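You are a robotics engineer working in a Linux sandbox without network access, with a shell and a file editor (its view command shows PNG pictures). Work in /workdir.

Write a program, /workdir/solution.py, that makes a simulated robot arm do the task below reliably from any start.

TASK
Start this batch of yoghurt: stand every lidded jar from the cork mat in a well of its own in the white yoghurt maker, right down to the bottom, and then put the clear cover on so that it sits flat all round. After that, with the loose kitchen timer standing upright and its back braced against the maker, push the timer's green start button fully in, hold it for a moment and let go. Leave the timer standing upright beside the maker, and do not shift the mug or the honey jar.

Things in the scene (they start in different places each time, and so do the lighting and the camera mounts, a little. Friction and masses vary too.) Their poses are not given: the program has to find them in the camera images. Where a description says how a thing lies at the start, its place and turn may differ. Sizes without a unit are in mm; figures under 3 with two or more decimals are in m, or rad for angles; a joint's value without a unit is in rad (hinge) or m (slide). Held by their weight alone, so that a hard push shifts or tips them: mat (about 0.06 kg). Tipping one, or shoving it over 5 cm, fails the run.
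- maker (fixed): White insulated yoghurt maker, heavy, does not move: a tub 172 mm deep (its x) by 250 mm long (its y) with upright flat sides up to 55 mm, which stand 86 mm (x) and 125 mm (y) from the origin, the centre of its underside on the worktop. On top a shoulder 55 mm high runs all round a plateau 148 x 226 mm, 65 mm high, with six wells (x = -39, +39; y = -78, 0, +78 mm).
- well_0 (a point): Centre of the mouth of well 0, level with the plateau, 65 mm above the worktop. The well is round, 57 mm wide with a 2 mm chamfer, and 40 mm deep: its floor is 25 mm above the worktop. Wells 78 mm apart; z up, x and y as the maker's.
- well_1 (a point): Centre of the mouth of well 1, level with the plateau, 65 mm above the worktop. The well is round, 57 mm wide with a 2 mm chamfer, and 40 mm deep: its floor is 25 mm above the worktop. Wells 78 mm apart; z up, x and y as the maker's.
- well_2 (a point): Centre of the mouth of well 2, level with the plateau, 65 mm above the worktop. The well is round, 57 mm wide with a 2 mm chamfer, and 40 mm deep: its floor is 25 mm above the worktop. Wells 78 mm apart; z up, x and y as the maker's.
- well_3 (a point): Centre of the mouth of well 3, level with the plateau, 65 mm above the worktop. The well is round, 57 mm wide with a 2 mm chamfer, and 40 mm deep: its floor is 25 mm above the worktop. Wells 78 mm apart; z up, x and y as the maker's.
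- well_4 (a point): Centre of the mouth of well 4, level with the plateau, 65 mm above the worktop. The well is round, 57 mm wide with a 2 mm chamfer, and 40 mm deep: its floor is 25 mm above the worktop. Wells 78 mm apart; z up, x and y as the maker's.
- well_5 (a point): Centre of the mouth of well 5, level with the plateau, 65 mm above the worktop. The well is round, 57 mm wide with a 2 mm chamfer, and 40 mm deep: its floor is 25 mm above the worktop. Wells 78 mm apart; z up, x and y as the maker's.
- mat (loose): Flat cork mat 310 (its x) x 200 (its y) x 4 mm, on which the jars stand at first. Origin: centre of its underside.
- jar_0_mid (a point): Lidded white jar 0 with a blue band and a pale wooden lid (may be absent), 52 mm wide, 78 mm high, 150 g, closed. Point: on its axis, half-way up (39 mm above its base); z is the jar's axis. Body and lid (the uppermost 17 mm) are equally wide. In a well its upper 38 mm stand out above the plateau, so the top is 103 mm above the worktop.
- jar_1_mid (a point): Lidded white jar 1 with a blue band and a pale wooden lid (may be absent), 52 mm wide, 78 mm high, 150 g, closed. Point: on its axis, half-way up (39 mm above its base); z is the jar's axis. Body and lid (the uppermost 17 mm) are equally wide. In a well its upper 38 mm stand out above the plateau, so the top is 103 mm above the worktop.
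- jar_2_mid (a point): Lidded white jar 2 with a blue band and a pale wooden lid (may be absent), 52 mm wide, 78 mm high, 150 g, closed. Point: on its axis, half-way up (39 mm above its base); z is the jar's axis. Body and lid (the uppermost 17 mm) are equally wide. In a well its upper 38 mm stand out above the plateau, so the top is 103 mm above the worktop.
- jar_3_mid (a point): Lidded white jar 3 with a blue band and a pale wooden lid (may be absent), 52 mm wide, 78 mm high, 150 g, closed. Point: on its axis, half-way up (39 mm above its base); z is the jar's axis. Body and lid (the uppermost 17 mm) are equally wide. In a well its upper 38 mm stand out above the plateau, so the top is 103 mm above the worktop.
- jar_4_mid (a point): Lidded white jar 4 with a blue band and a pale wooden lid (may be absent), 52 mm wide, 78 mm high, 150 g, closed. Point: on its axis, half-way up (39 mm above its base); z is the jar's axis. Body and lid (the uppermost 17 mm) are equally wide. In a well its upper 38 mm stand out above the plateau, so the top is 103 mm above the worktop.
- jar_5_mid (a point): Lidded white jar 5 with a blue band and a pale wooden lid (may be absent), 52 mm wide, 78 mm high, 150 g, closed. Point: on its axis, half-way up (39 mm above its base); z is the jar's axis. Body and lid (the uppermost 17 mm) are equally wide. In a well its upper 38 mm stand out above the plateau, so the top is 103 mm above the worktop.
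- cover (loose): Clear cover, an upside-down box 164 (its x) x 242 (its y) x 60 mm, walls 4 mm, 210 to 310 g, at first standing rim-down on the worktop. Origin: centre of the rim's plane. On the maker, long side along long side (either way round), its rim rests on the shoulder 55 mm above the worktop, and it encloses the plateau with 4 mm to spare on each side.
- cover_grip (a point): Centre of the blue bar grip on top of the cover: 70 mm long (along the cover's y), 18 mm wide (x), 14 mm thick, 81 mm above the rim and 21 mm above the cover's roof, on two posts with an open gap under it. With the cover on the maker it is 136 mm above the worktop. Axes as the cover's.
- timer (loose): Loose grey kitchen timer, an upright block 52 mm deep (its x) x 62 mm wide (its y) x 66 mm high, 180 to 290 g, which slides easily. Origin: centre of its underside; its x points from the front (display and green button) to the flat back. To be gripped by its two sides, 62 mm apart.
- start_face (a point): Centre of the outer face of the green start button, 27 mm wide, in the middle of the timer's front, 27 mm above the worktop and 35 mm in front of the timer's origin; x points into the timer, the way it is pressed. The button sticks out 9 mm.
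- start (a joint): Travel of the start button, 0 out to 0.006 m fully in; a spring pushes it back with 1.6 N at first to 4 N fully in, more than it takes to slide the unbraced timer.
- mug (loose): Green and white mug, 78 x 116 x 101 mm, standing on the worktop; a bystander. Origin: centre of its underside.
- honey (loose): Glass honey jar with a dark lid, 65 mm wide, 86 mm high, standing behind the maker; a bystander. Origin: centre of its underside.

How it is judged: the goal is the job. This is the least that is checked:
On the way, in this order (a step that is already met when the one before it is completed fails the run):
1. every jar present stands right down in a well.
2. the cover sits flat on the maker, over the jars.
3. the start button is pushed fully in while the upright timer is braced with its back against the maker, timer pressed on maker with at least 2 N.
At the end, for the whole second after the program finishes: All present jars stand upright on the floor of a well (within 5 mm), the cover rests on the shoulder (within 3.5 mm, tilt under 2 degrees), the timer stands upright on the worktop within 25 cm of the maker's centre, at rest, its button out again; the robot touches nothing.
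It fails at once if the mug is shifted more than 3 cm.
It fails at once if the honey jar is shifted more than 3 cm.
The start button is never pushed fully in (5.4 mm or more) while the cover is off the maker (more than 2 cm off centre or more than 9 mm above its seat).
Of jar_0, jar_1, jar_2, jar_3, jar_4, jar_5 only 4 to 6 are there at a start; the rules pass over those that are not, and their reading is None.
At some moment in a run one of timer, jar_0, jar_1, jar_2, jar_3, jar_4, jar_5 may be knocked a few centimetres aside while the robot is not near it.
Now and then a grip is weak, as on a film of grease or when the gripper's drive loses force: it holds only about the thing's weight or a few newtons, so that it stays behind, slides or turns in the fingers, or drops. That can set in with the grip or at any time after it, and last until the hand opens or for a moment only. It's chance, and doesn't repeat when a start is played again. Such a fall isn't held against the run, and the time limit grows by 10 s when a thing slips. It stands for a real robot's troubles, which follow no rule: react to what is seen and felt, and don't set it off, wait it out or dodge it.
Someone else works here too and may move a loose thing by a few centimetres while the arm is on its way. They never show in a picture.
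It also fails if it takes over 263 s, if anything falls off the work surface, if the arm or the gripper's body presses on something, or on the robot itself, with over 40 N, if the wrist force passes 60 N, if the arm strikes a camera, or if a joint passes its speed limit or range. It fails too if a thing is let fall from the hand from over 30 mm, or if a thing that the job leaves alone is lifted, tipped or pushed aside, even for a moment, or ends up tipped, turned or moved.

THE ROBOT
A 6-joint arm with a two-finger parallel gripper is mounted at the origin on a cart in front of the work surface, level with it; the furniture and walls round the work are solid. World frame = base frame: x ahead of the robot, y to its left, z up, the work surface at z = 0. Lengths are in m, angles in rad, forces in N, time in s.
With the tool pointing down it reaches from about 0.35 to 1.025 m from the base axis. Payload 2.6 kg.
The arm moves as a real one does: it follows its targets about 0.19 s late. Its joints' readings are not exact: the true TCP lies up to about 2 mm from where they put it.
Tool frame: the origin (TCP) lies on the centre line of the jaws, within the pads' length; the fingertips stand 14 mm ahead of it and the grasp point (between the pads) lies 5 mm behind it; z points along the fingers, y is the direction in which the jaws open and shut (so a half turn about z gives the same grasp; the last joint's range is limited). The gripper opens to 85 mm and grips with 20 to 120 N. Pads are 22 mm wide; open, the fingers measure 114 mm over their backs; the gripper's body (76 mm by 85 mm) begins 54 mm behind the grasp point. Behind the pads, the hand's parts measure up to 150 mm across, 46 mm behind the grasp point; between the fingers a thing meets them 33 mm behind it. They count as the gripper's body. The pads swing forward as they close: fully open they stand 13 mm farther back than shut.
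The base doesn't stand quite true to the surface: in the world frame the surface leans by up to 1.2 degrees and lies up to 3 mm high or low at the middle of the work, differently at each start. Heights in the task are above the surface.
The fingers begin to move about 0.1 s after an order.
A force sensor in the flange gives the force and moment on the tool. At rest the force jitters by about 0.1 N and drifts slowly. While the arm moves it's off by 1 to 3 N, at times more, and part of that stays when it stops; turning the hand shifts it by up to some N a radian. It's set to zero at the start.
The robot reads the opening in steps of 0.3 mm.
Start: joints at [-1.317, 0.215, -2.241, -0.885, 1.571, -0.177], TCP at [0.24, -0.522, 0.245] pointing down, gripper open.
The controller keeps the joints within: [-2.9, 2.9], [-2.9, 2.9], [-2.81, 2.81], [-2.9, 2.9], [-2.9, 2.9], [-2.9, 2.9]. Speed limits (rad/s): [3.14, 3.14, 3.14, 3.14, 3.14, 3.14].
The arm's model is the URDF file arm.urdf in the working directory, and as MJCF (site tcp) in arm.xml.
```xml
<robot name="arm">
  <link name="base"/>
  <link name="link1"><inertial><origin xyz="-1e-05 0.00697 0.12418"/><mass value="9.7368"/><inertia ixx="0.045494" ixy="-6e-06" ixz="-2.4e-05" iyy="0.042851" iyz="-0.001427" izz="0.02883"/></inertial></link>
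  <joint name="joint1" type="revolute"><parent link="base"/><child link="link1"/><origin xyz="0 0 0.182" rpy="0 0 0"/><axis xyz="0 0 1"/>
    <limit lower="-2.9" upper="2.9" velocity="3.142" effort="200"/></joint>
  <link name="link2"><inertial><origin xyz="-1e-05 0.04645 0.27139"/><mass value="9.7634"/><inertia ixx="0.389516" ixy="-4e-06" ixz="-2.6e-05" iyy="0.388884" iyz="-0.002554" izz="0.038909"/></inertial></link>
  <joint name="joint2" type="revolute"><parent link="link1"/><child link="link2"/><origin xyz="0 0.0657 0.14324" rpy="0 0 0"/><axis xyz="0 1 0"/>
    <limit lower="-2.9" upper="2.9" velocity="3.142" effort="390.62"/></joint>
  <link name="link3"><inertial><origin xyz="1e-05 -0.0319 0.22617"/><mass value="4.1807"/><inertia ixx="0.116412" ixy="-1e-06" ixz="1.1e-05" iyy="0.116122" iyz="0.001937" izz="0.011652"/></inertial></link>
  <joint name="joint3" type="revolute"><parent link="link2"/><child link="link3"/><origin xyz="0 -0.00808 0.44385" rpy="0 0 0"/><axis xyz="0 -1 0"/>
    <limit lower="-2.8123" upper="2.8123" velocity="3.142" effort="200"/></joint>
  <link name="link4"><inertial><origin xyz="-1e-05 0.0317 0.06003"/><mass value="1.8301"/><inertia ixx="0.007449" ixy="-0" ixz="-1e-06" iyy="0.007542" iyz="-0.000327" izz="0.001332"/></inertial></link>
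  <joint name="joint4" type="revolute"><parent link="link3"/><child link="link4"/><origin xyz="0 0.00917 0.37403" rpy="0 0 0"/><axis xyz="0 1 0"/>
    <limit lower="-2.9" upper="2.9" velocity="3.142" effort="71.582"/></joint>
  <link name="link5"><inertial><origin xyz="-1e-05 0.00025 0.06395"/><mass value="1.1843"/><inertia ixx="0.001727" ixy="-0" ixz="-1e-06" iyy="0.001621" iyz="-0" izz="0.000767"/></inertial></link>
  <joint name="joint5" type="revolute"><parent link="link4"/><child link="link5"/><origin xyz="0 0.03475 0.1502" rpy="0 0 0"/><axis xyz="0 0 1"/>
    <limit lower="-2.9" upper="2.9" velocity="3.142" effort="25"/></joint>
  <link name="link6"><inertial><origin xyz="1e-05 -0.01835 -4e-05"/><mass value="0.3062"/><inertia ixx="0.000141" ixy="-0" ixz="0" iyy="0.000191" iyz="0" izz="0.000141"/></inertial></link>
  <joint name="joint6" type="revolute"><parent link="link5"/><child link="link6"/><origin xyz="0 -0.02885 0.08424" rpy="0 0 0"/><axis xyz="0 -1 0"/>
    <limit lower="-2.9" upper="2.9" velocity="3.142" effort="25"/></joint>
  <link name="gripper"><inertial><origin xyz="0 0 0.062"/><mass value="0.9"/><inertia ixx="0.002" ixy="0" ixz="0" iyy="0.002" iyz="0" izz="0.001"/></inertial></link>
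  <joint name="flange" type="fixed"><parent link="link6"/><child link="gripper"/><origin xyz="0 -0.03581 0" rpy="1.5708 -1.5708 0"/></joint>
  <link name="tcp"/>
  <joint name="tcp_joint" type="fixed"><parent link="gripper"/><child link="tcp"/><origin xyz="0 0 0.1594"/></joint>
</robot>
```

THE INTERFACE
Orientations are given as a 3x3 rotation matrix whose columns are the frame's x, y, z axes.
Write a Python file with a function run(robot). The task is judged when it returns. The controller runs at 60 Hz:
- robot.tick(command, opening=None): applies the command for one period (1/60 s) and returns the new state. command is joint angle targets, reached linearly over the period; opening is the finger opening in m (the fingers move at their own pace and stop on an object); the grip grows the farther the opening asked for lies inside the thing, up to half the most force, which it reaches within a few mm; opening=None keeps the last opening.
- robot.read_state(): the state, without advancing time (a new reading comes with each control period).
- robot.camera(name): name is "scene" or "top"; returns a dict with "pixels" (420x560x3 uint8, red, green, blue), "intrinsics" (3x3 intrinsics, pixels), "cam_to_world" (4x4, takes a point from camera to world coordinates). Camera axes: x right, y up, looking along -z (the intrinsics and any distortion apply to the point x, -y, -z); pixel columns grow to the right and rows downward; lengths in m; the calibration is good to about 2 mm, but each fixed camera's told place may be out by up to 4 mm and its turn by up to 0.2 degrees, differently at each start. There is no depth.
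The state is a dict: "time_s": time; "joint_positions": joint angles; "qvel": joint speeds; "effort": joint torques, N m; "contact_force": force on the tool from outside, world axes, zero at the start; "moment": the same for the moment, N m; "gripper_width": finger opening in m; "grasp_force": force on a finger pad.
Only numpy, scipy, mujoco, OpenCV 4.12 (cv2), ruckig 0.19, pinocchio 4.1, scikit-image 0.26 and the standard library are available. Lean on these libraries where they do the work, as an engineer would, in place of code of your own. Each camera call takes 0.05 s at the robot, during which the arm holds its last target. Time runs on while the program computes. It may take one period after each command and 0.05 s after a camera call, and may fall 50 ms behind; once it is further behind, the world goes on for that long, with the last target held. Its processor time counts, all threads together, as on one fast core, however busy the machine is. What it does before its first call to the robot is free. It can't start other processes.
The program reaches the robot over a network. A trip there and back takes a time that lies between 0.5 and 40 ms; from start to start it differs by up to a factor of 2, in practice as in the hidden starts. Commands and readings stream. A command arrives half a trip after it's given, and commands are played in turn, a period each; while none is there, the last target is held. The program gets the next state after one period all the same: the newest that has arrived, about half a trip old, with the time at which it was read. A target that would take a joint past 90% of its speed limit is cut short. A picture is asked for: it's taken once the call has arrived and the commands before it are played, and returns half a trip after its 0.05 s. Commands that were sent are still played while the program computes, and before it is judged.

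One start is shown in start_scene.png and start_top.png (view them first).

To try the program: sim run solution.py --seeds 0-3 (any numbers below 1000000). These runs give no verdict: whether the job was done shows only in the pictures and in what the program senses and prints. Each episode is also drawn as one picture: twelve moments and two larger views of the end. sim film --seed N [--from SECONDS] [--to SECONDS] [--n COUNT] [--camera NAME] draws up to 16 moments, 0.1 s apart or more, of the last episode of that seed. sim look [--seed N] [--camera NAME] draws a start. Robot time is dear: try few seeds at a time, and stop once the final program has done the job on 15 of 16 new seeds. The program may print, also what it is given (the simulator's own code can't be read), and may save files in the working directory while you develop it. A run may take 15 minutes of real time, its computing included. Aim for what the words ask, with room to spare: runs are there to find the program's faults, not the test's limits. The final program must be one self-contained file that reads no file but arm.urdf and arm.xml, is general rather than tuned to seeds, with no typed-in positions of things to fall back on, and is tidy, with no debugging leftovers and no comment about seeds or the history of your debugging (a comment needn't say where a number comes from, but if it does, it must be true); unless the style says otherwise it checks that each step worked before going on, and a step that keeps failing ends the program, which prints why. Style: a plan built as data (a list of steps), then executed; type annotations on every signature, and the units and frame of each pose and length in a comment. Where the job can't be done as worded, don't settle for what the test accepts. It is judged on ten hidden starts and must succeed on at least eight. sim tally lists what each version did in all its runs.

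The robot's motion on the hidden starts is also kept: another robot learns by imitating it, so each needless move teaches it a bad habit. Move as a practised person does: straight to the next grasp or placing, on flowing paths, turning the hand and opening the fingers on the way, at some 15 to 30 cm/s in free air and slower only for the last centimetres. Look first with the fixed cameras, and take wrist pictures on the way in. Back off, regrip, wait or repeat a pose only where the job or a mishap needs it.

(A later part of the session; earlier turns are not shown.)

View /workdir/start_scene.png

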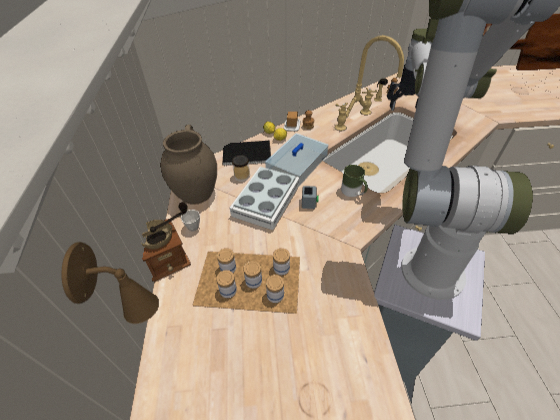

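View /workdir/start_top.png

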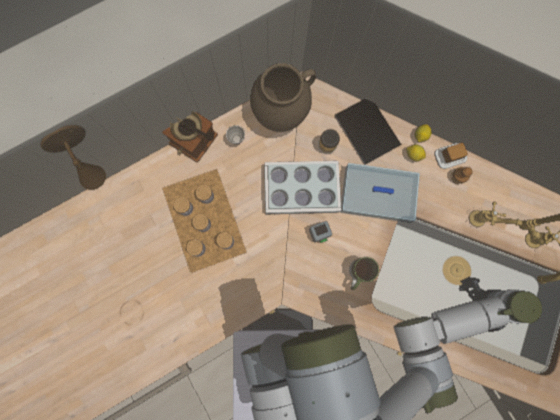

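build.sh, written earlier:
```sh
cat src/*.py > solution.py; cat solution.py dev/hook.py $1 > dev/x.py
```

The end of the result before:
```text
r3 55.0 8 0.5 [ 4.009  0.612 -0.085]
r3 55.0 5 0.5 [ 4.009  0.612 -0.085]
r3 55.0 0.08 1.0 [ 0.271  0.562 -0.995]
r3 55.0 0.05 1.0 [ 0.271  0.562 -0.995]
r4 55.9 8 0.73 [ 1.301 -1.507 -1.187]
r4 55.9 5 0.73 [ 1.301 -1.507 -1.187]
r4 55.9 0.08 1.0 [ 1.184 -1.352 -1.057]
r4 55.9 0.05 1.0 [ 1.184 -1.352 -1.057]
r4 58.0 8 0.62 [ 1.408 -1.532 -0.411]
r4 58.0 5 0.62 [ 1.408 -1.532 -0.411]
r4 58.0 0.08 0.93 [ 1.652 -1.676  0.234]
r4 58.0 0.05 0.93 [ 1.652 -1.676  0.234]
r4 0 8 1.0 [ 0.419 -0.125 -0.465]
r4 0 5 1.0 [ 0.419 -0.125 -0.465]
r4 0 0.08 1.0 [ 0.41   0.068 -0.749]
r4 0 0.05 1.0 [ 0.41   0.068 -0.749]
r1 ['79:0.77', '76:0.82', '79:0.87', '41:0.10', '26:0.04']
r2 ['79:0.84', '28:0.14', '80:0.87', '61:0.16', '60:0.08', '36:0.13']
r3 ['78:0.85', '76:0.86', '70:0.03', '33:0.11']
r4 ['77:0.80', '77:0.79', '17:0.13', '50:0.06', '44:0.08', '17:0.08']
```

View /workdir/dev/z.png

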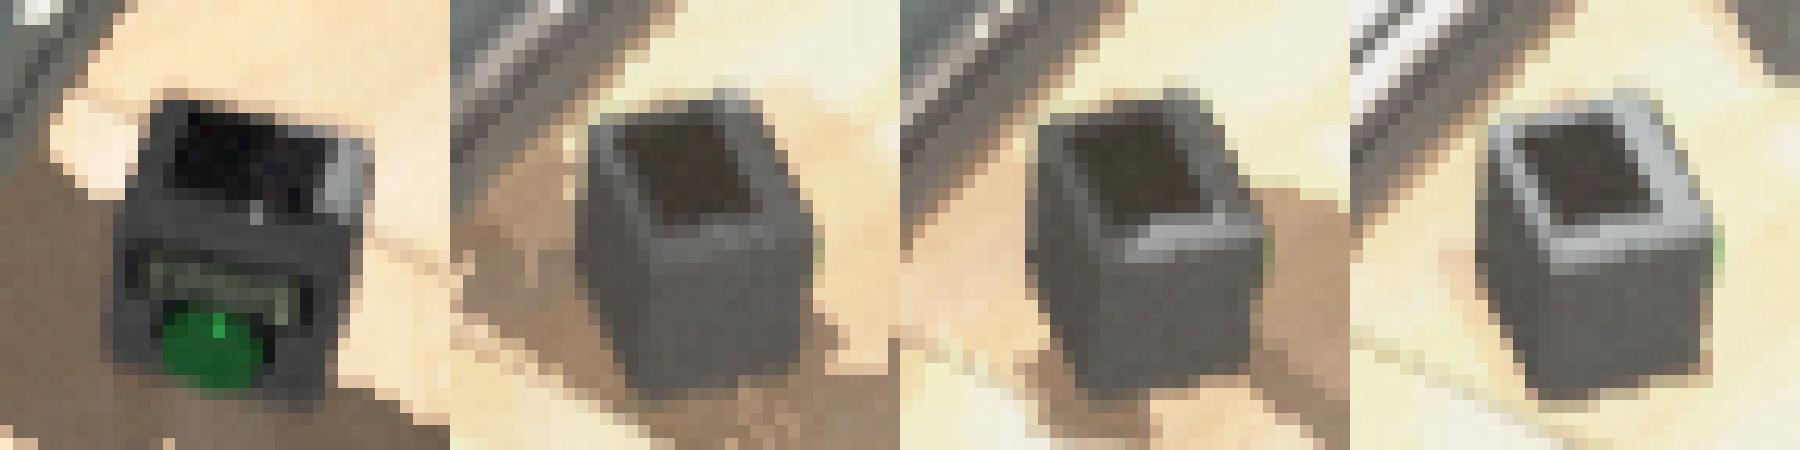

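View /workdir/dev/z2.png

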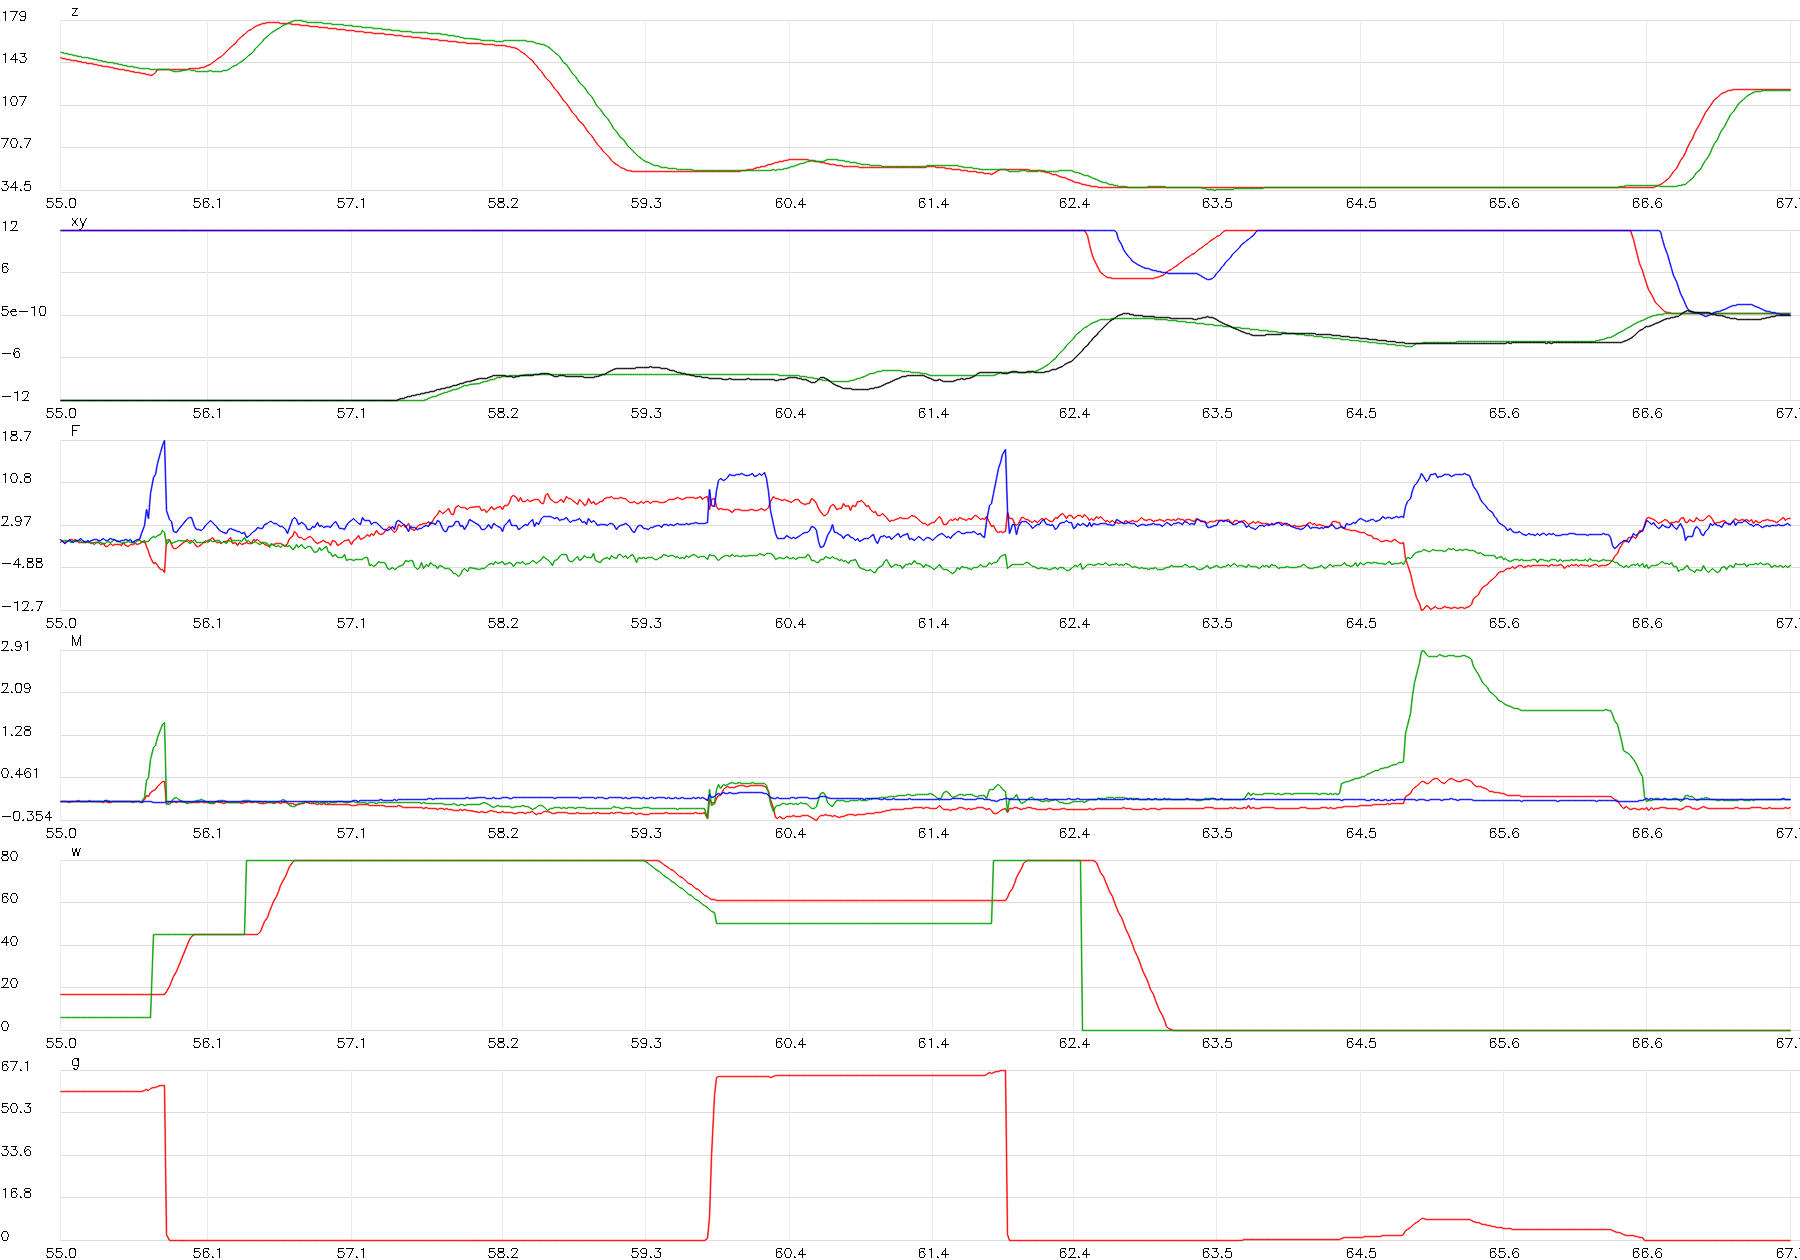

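```bash
cd /workdir; cat > dev/sub.py <<'E'
def sub(f,*pairs):
    s=open(f).read()
    for a,b in zip(pairs[::2],pairs[1::2]):
        if isinstance(a,tuple):
            i=s.index(a[0]); j=s.index(a[1],i); s=s[:i]+b+s[j:]
        else:
            assert a in s,a
            s=s.replace(a,b)
    open(f,'w').write(s)
E
python - <<'E'
import sys; sys.path.insert(0,'dev'); from sub import sub
sub('src/2_vision.py',"def warmth(",'''def lightness(rgb: Array) -> Array:
    """Its steps are the same in sun and shadow."""
    return np.log(grey(rgb) + 10)


def warmth(''',"PANEL_HALF, 10, grey, 8)","PANEL_HALF, 10, lightness, 0.1)",
"""    ring = grey(view.colour(centres[:, :, None] + 0.024 * heading(np.arange(8) * np.pi / 4)))
    centres = centres[np.median(ring, 2) - grey(view.colour(centres)) > 8]""",
"""    ring = lightness(view.colour(centres[:, :, None] + 0.024 * heading(np.arange(8) * np.pi / 4)))
    centres = centres[np.median(ring, 2) - lightness(view.colour(centres)) > 0.12]""",
("        inside, around = (grey(","    scores, best = np.array(scores), (near"),
"""        inside, around = (lightness(view.colour(centres[:, None] + outer(pose_at((0, 0, 0), yaw), points)))
                          for points in (dark, frame))
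        scores.append(np.clip((around - inside.mean(1, keepdims=True)) / 0.3, -1, 1).mean(1) - inside.std(1))
""")
sub('src/3_arm.py',"2.8, 2.8, 2.75,","2.8, 2.8, 2.78,",
("    def reaches(","    def left(self, later: float = 0.0) -> Array:\n        \"\"\"How far"),
'''    def reaches(self, pose: Array, solids: Sequence[Solid] = ()) -> bool:
        """Whether a hand pose can be taken with the wrist clear of obstacles and of the robot's base."""
        bearing = np.arctan2(pose[1], pose[0])
        if self.joints_for(pose, np.array([bearing, 0.4, -2.2, -1.0, np.pi / 2, bearing - pose[3]])) is None:
            return False
        fourth, sixth = self.data.body("link4"), self.data.body("link6")
        axle = np.outer((-0.08, -0.03, 0.04), fourth.xmat.reshape(3, 3)[:, 1])
        wrist = inner(self.worktop, np.vstack([fourth.xpos + axle, np.linspace(fourth.xpos, sixth.xpos, 4)]))
        return np.hypot(*fourth.xpos[:2]) > 0.155 and min(clearance(wrist, solids), wrist[:, 2].min()) > WRIST_RADIUS

''',"JOLT =","WRIST_RADIUS = 0.06  # m, with room to spare\nJOLT =",
"        self.grip_range = (0.0, 0.0)  # N, least and most force on the pads since the grasp","        self.faltered = False  # whether the grip has been weak since the grasp, so the thing may have slid",
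("            grip = self.state[\"grasp_force\"]\n            self.grip_range","            if self.state[\"gripper_width\"] <"),"            self.faltered = self.faltered or self.state[\"grasp_force\"] < FIRM_GRIP\n",
"JOLT =","FIRM_GRIP = 50.0  # N on a pad\nJOLT =",
"        self.held = width\n        self.grip_range = (self.state[\"grasp_force\"],) * 2\n","        self.held, self.faltered = width, False\n",
"grip > 55 or","grip > FIRM_GRIP or",
("    def grip_changed(","    def release("),"",
"    def settle(",'''    def finish_turn(self, within: float) -> None:
        """Follow the strokes until the commanded angles are within so much (rad) of the goal's."""
        while np.abs(self.left()[3:]).max() > within:
            self.tick()

    def settle(''')
sub('src/4_job.py',"arm.grip_changed()","arm.faltered",
"support > 0.75 and (apart(found, self.cover)","support > 0.85 and (apart(found, self.cover)",
"            self.cover[:] = found\n        return support > 0.75","            self.cover[:] = found\n        return support > 0.85",
"    def standing_jars(",'''    def on_mat(self, pose: Array) -> bool:
        """Whether the first picture shows cork within 4 cm of a place."""
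        def warmth_round(place: Array) -> Array:
            return warmth(self.first_view.colour(grid(place, (0.04, 0.04), 0.008, 0.0)))
        return np.mean(warmth_round(pose) > np.median([*map(warmth_round, self.mat_places)]) - 0.12) > 0.1

    def standing_jars(''',
("    def reach_over(","    def free_hand("),'''    def reach_over(self, goal: Array, opening: float, within: float, least: float = 0.0) -> None:
        """Take the empty hand over the things in the way, and no lower than least (m), to above a
        hand pose, setting the opening (m) as it goes. Returns a distance (m) short of there."""
        arm = self.arm
        z = max(self.kitchen.highest_between(arm.goal, goal, 0.075), goal[2] + 0.01) + FINGERTIP + HEADROOM
        if arm.goal[2] < z - 0.01:
            arm.go(at_height(arm.goal, z), 0.018)
        arm.opening = opening
        self.cross_to(at_height(goal, max(z, least)), within)

    def last_look(self, track: Callable[[View], bool]) -> bool:
        """Check on the way in where a thing is now, and again from above it if it is not seen."""
        if track(self.kitchen.look("scene")):
            return True
        self.arm.settle()
        return track(self.kitchen.look("scene"))

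    def come_down(self, goal: Array, sure: bool = True) -> None:
        """From above, line up with a hand pose and go down to it, by feel unless sure of the way."""
        arm = self.arm
        arm.go(at_height(goal, arm.goal[2]), 0.02 if sure else 0.0)
        arm.finish_turn(0.15)
        if sure:
            arm.go(goal, speed=0.16)
        elif arm.feel(goal, 0.035, 4.0):
            raise Mishap("the fingers came down on something")

''',
"""        kitchen.track_jars(kitchen.look("scene"))
        self.come_down(self.jar_grasp(jar)[1])""","""        seen = jar[2] == MAT_TOP and self.last_look(partial(kitchen.track_jars, wanted=jar))
        self.come_down(self.jar_grasp(jar)[1], seen)""",
("    def track_jars(","    def track_cover("),'''    def track_jars(self, view: View, wanted: Array | None = None) -> bool:
        """Update the places of the waiting jars; returns whether the wanted one was seen."""
        return any([self.track_jar(view, jar) and jar is wanted for jar in self.jars])

''',
"if not (arm.reaches(take) and","if not (arm.reaches(take, solids) and","if arm.reaches(option[2]) and","if arm.reaches(option[2], solids) and",
"""        return min(hands, key=lambda hand: abs(hand[3] - self.arm.goal[3])
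                   + 10 * (not self.arm.reaches(hand) or abs(hand[3] + turn) > 2.5))""",
"""        return min(hands, key=lambda hand: abs(hand[3] - self.arm.goal[3]) + abs(hand[3] + turn - wrap(self.kitchen.timer[3]))
                   + 10 * (not self.arm.reaches(hand) or abs(hand[3] + turn) > 2.5))""",
"""        self.reach_over(self.bar_grasp(), BAR_OPENING, 0.01)
        kitchen.track_cover(kitchen.look("scene"))
        self.come_down(self.bar_grasp())""","""        self.reach_over(self.bar_grasp(), BAR_OPENING, 0.012, BAR_VIEW)
        seen = not cover[2] and self.last_look(kitchen.track_cover)
        self.come_down(self.bar_grasp(), seen)""",
"PRESS_FORCE =","BAR_VIEW = 0.19  # m: height of the TCP at which the fingers leave the cover's grip in view\nPRESS_FORCE =",
"""        while abs(arm.left()[3]) > 3 * apart(arm.goal, seat) + 0.05:
            arm.tick()
""","        arm.finish_turn(3 * apart(arm.goal, seat) + 0.05)\n",
("    def timer_moves(","    def regain_timer("),'''    def timer_routes(self) -> Iterator[list[Array]]:
        """Ways from where the timer stands to the maker's front or one of its ends, as timer poses
        on the worktop; the last has its back on the maker and the one before is lined up with it."""
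        timer, maker = self.kitchen.timer, self.kitchen.maker
        berths = [pose_at((-MAKER_HALF[0] - TIMER_HALF[0], np.clip(inner(maker, timer[:3])[1], -0.07, 0.05), 0)),
                  *(pose_at((-0.03, side * (MAKER_HALF[1] + TIMER_HALF[0]), 0), -side * np.pi / 2) for side in (1, -1))]
        for berth in berths:
            braced = compose(maker, berth)
            if self.kitchen.on_mat(braced):
                continue
            side = np.sign(berth[1] if berth[3] else inner(maker, timer[:3])[1])
            corner = outer(maker, (-MAKER_HALF[0] - 0.065, side * (MAKER_HALF[1] + 0.065), 0))
            lined_up = braced[:3] - 0.035 * heading(braced[3])
            turn = wrap(braced[3] - timer[3])
            for points in ([timer[:3], lined_up], [timer[:3], corner, lined_up]):
                gone = np.cumsum([0.0] + [apart(*pair) + 1e-6 for pair in zip(points, points[1:])])
                yield [*(pose_at(point, timer[3] + turn * share) for point, share in zip(points, gone / gone[-1])),
                       pose_at(braced[:3], timer[3] + turn)]

    def timer_move(self) -> tuple[list[Array], Array]:
        """The shortest clear way to brace the timer that the arm can follow: the hand poses along
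        it, from the grasp on, and the pose in which it leaves the timer."""
        arm, kitchen = self.arm, self.kitchen
        solids, outline = kitchen.solids(kitchen.timer), hand_outline(TIMER_OPENING)
        block = grid((0, 0), TIMER_HALF, 0.026, 0.02).reshape(-1, 3)
        options = []
        for route, (lean, forward, up) in product(self.timer_routes(), TIMER_GRIPS):
            grip = pose_at((-forward, 0, up), 0.0, -lean)
            hand = outer(grip, outline)
            poses = np.vstack([np.linspace(*pair, 5) for pair in zip(route[:-2], route[1:-1])])
            swept = np.vstack([*(outer(pose, np.vstack([hand, block])) for pose in poses), outer(route[-1], hand)])
            cost = (500 * max(0.0, 0.008 - clearance(swept, solids)) + abs(lean - TIMER_GRIPS[0][0])
                    + 5 * sum(apart(*pair) for pair in zip(route, route[1:])) + 0.3 * abs(route[-1][3] - route[0][3]))
            for flip in (-np.pi, 0.0, np.pi):
                yaw = wrap(route[0][3]) + flip
                options.append((cost + 0.3 * abs(yaw - arm.goal[3]), route, poses, compose(grip, pose_at((0, 0, 0), flip)), yaw))
        for _, route, poses, grip, yaw in sorted(options, key=lambda option: option[0]):
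            def hand_for(timer: Array, hand: Array) -> Array:
                return self.facing(hand, yaw + timer[3] - route[0][3])
            hands = [hand_for(timer, compose(timer, grip)) for timer in route]
            needed = [hand_for(route[-1], self.pressing_pose(route[-1], PRESS_GAP, grip[3])), hands[-1],
                      at_height(hands[0], 0.13), *(hand_for(timer, compose(timer, grip)) for timer in poses)]
            if all(arm.reaches(hand, solids) for hand in needed):
                return hands, route[-1]
        raise Mishap("the timer cannot be brought to the maker within the arm's range")

    def brace_timer(self) -> None:
        """Stand the timer with its back against the maker."""
        arm, kitchen = self.arm, self.kitchen
        kitchen.track_timer(kitchen.look("scene"))
        planned, (hands, braced) = kitchen.timer.copy(), self.timer_move()
        if apart(arm.goal, kitchen.maker) < 0.05:
            arm.go(at_height(arm.goal, SHOULDER + BAR_MIDDLE + FINGERTIP + HEADROOM), 0.012)
        self.reach_over(hands[0], TIMER_OPENING, 0.02)
        seen = self.last_look(kitchen.track_timer)
        if (kitchen.timer != planned).any():
            hands, braced = self.timer_move()
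        self.come_down(hands[0], seen)
        arm.grasp(2 * TIMER_HALF[1])
        arm.go(moved(arm.goal, 0.012 * UP), 0.005)
        for hand in hands[1:-1]:
            arm.go(moved(hand, 0.012 * UP), 0.025, 0.2)
        arm.finish_turn(0.03)
        inward = heading(braced[3])
        arm.go(moved(hands[-1], 0.004 * UP - 0.007 * inward), 0.001)
        if not arm.feel(moved(arm.goal, 0.018 * inward), 0.015, 3.0):
            raise Mishap("the timer does not meet the maker")
        arm.feel(moved(arm.goal, -0.009 * UP), 0.015, 4.0)
        arm.release(TIMER_OPENING)
        kitchen.timer[:] = braced

''',
("@dataclass\nclass TimerMove","class Cook"),"",
"PRESS_FORCE = 10.0  # N","""TIMER_GRIPS = [(0.2, 0.008, 0.05), (0.35, 0.004, 0.05), (0.0, 0.015, 0.055)]  # lean (rad), forward and up (m)
PRESS_GAP, PRESS_FORCE = 0.012, 10.0  # m before the button, N""",
"self.pressing_pose(timer, 0.014, flip)","self.pressing_pose(timer, PRESS_GAP, flip)","@ inward - 0.014","@ inward - PRESS_GAP",
"arm.go(moved(ready, -0.005 * inward), 0.006, 0.1)","arm.go(ready, 0.006, 0.1)",
"""        arm.go(at_height(arm.goal, TIMER_HEIGHT + FINGERTIP + HEADROOM))
        kitchen.timer[:2] = arm.goal[:2]
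""","""        kitchen.timer[:2] = arm.goal[:2]
        self.withdraw()
""",
("        \"\"\"Lift the hand clear of everything","        arm.settle()\n\n    # jars"),
'''        """Lift the hand, upright, clear of the timer."""
        arm = self.arm
        arm.go(pose_at((*arm.goal[:2], TIMER_HEIGHT + FINGERTIP + HEADROOM), arm.goal[3]))
''')
sub('dev/hook.py',"'grip %.0f-%.0f'%a.grip_range","'FALTERED'*a.faltered",
("wrapm(Cook,'best_timer_move'","_run=run"),"wrapm(Cook,'timer_move',lambda s,r:say('  timer',fmt(relative(s.kitchen.maker,s.kitchen.timer)),'grip',fmt(relative(r[1],r[0][-1])),len(r[0]),fmt(relative(s.kitchen.maker,r[1]))))\n",
"def g(s,v):","def g(s,v,**k):","r=f(s,v);","r=f(s,v,**k);","if r is False:","if r is False and (k or name!='track_jars'):")
E
sh dev/build.sh; cat > dev/t13.py <<'E'
exec(open('dev/lib.py').read())
def fmt(p): return '(%.0f %.0f %.0f|%.0f %.0f)'%(*(p[:3]*1e3),*np.degrees(p[3:5]))
M=mujoco.MjModel.from_xml_path('arm.xml')
for s in range(40):
    c=Cook(Fake(pickle.load(open(f'data/s{s}.pkl','rb'))),M); K=c.kitchen; n=len(K.jars); K.jars=[]; K.cover[:]=at_height(K.maker,SHOULDER); c.arm.goal[3]=np.sign(wrap(K.timer[3]))*1.57
    t=time.time()
    try: h,b=c.timer_move()
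    except Mishap as e: print(s,e,fmt(K.timer),fmt(K.maker)); continue
    t=time.time()-t; sol=K.solids(K.timer); o=hand_outline(.08)
    print(s,n,round(K.maker[0],3),fmt(relative(K.maker,K.timer)),'grip',fmt(relative(b,h[-1])),len(h),fmt(relative(K.maker,b)),'clr',[round(1e3*clearance(outer(x,o),sol)) for x in h],'routes',len(list(c.timer_routes())),round(t,2))
E
OMP_NUM_THREADS=1 python dev/t13.py
```

```text
0 6 0.656 (-150 -100 0|18 -0) grip (-8 0 50|-0 -11) 3 (-112 -70 0|-0 -0) clr [44, 47, 12] routes 6 0.01
1 5 0.587 (-157 -145 0|33 -0) grip (-8 0 50|0 -11) 3 (-112 -70 0|0 -0) clr [59, 47, 12] routes 4 0.01
2 6 0.637 (-181 -100 0|34 -0) grip (-8 0 50|-0 -11) 3 (-112 -70 0|-0 -0) clr [62, 47, 12] routes 6 0.01
3 4 0.603 (-160 62 0|-81 -0) grip (-4 0 50|0 -20) 4 (-30 151 0|-90 -0) clr [6, 59, 51, 16] routes 6 0.03
4 6 0.636 (-159 -8 0|53 -0) grip (-8 0 50|0 -11) 3 (-112 -8 0|-0 -0) clr [21, 47, 12] routes 4 0.01
5 4 0.622 (-168 -64 0|75 -0) grip (-8 -0 50|-0 -11) 3 (-112 -64 0|-0 -0) clr [16, 47, 12] routes 6 0.02
6 6 0.624 (-164 53 0|-22 -0) grip (-8 0 50|-0 -11) 3 (-112 50 0|-0 -0) clr [52, 47, 12] routes 6 0.01
7 5 0.539 (-3 -211 0|129 -0) grip (-8 -0 50|0 -11) 3 (-30 -151 0|90 -0) clr [47, 47, 12] routes 6 0.01
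8 4 0.646 (-199 -57 0|-17 -0) grip (-8 0 50|0 -11) 3 (-112 -57 0|-0 -0) clr [92, 47, 12] routes 4 0.01
9 4 0.648 (-180 126 0|21 -0) grip (-8 -0 50|-0 -11) 3 (-112 50 0|0 -0) clr [69, 47, 12] routes 6 0.01
10 5 0.603 (-157 -27 0|36 -0) grip (-8 0 50|-0 -11) 3 (-112 -27 0|-0 -0) clr [35, 47, 12] routes 6 0.01
11 4 0.61 (-160 -44 0|21 -0) grip (-15 0 55|0 -0) 3 (-112 -44 0|0 -0) clr [47, 42, 7] routes 6 0.02
12 5 0.599 (-187 158 0|-101 -0) grip (-8 0 50|0 -11) 3 (-30 151 0|-90 -0) clr [42, 47, 12] routes 6 0.01
13 4 0.634 (-171 -125 0|19 -0) grip (-8 -0 50|0 -11) 3 (-112 -70 0|0 -0) clr [68, 47, 12] routes 6 0.01
14 4 0.602 (-177 170 0|-97 -0) grip (-8 -0 50|-0 -11) 3 (-30 151 0|-90 -0) clr [49, 47, 12] routes 6 0.01
15 4 0.636 (-164 -123 0|31 -0) grip (-8 -0 50|-0 -11) 3 (-112 -70 0|-0 -0) clr [57, 47, 12] routes 4 0.01
16 4 0.554 (-128 -198 0|81 -0) grip (-8 0 50|-0 -11) 3 (-30 -151 0|90 -0) clr [29, 47, 12] routes 6 0.01
17 5 0.633 (-170 -100 0|-16 -0) grip (-8 -0 50|0 -11) 3 (-112 -70 0|-0 -0) clr [51, 47, 12] routes 6 0.01
18 4 0.518 (-104 -217 0|83 -0) grip (-15 -0 55|0 -0) 3 (-30 -151 0|90 -0) clr [13, 42, 7] routes 6 0.01
19 6 0.621 (-163 -51 0|-17 -0) grip (-8 0 50|-0 -11) 3 (-112 -51 0|0 -0) clr [56, 47, 12] routes 6 0.01
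20 4 0.618 (-172 -19 0|10 -0) grip (-15 0 55|0 -0) 3 (-112 -19 0|-0 -0) clr [63, 42, 7] routes 6 0.02
21 5 0.626 (-164 -79 0|58 -0) grip (-8 0 50|0 -11) 3 (-112 -70 0|0 -0) clr [21, 47, 12] routes 6 0.01
22 5 0.564 (-106 206 0|-17 -0) grip (-8 -0 50|-0 -11) 3 (-30 151 0|-90 -0) clr [41, 47, 12] routes 6 0.01
23 6 0.667 (-200 -78 0|12 -0) grip (-8 0 50|-0 -11) 3 (-112 -70 0|-0 -0) clr [79, 47, 12] routes 6 0.01
24 4 0.623 (-177 -117 0|9 -0) grip (-15 0 55|-0 -0) 3 (-112 -70 0|-0 -0) clr [71, 42, 7] routes 6 0.02
25 4 0.642 (-162 -45 0|57 -0) grip (-8 -0 50|-0 -11) 3 (-112 -45 0|-0 -0) clr [20, 47, 12] routes 4 0.01
26 6 0.555 (-142 -136 0|9 -0) grip (-8 -0 50|0 -11) 3 (-30 -151 0|90 -0) clr [11, 47, 12] routes 4 0.02
27 the timer cannot be brought to the maker within the arm's range (402 -115 0|10 -0) (551 41 0|-4 0)
28 6 0.61 (-154 -137 0|32 -0) grip (-15 -0 55|-0 -0) 3 (-112 -70 0|-0 -0) clr [46, 42, 7] routes 4 0.02
29 4 0.613 (-162 46 0|-13 -0) grip (-8 -0 50|-0 -11) 3 (-112 46 0|-0 -0) clr [57, 47, 12] routes 6 0.01
30 4 0.616 (-170 -70 0|-16 -0) grip (-8 0 50|0 -11) 3 (-112 -70 0|-0 -0) clr [64, 47, 12] routes 6 0.01
31 5 0.619 (-160 -171 0|55 -0) grip (-8 -0 50|0 -11) 3 (-112 -70 0|-0 -0) clr [32, 47, 12] routes 6 0.01
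32 5 0.567 (-92 -204 0|105 -0) grip (-8 -0 50|0 -11) 3 (-30 -151 0|90 -0) clr [7, 47, 12] routes 6 0.01
33 5 0.637 (-192 -88 0|78 -0) grip (-8 0 50|-0 -11) 3 (-112 -70 0|-0 -0) clr [38, 47, 12] routes 6 0.01
34 5 0.611 (-163 -94 0|13 -0) grip (-8 -0 50|0 -11) 3 (-112 -70 0|0 -0) clr [59, 47, 12] routes 6 0.01
35 4 0.608 (-145 -151 0|-2 -0) grip (-8 -0 50|-0 -11) 3 (-112 -70 0|0 -0) clr [45, 47, 12] routes 6 0.01
36 5 0.653 (-161 69 0|0 -0) grip (-8 0 50|-0 -11) 3 (-112 50 0|0 -0) clr [62, 47, 12] routes 6 0.01
37 6 0.612 (-81 -187 0|82 -0) grip (-8 -0 50|-0 -11) 3 (-30 -151 0|90 -0) clr [49, 47, 12] routes 4 0.01
38 5 0.593 (-150 -196 0|91 -0) grip (-8 0 50|-0 -11) 3 (-30 -151 0|90 -0) clr [42, 47, 12] routes 6 0.01
39 6 0.633 (-206 123 0|-43 -0) grip (-8 0 50|0 -11) 3 (-112 50 0|0 -0) clr [86, 47, 12] routes 6 0.01
```

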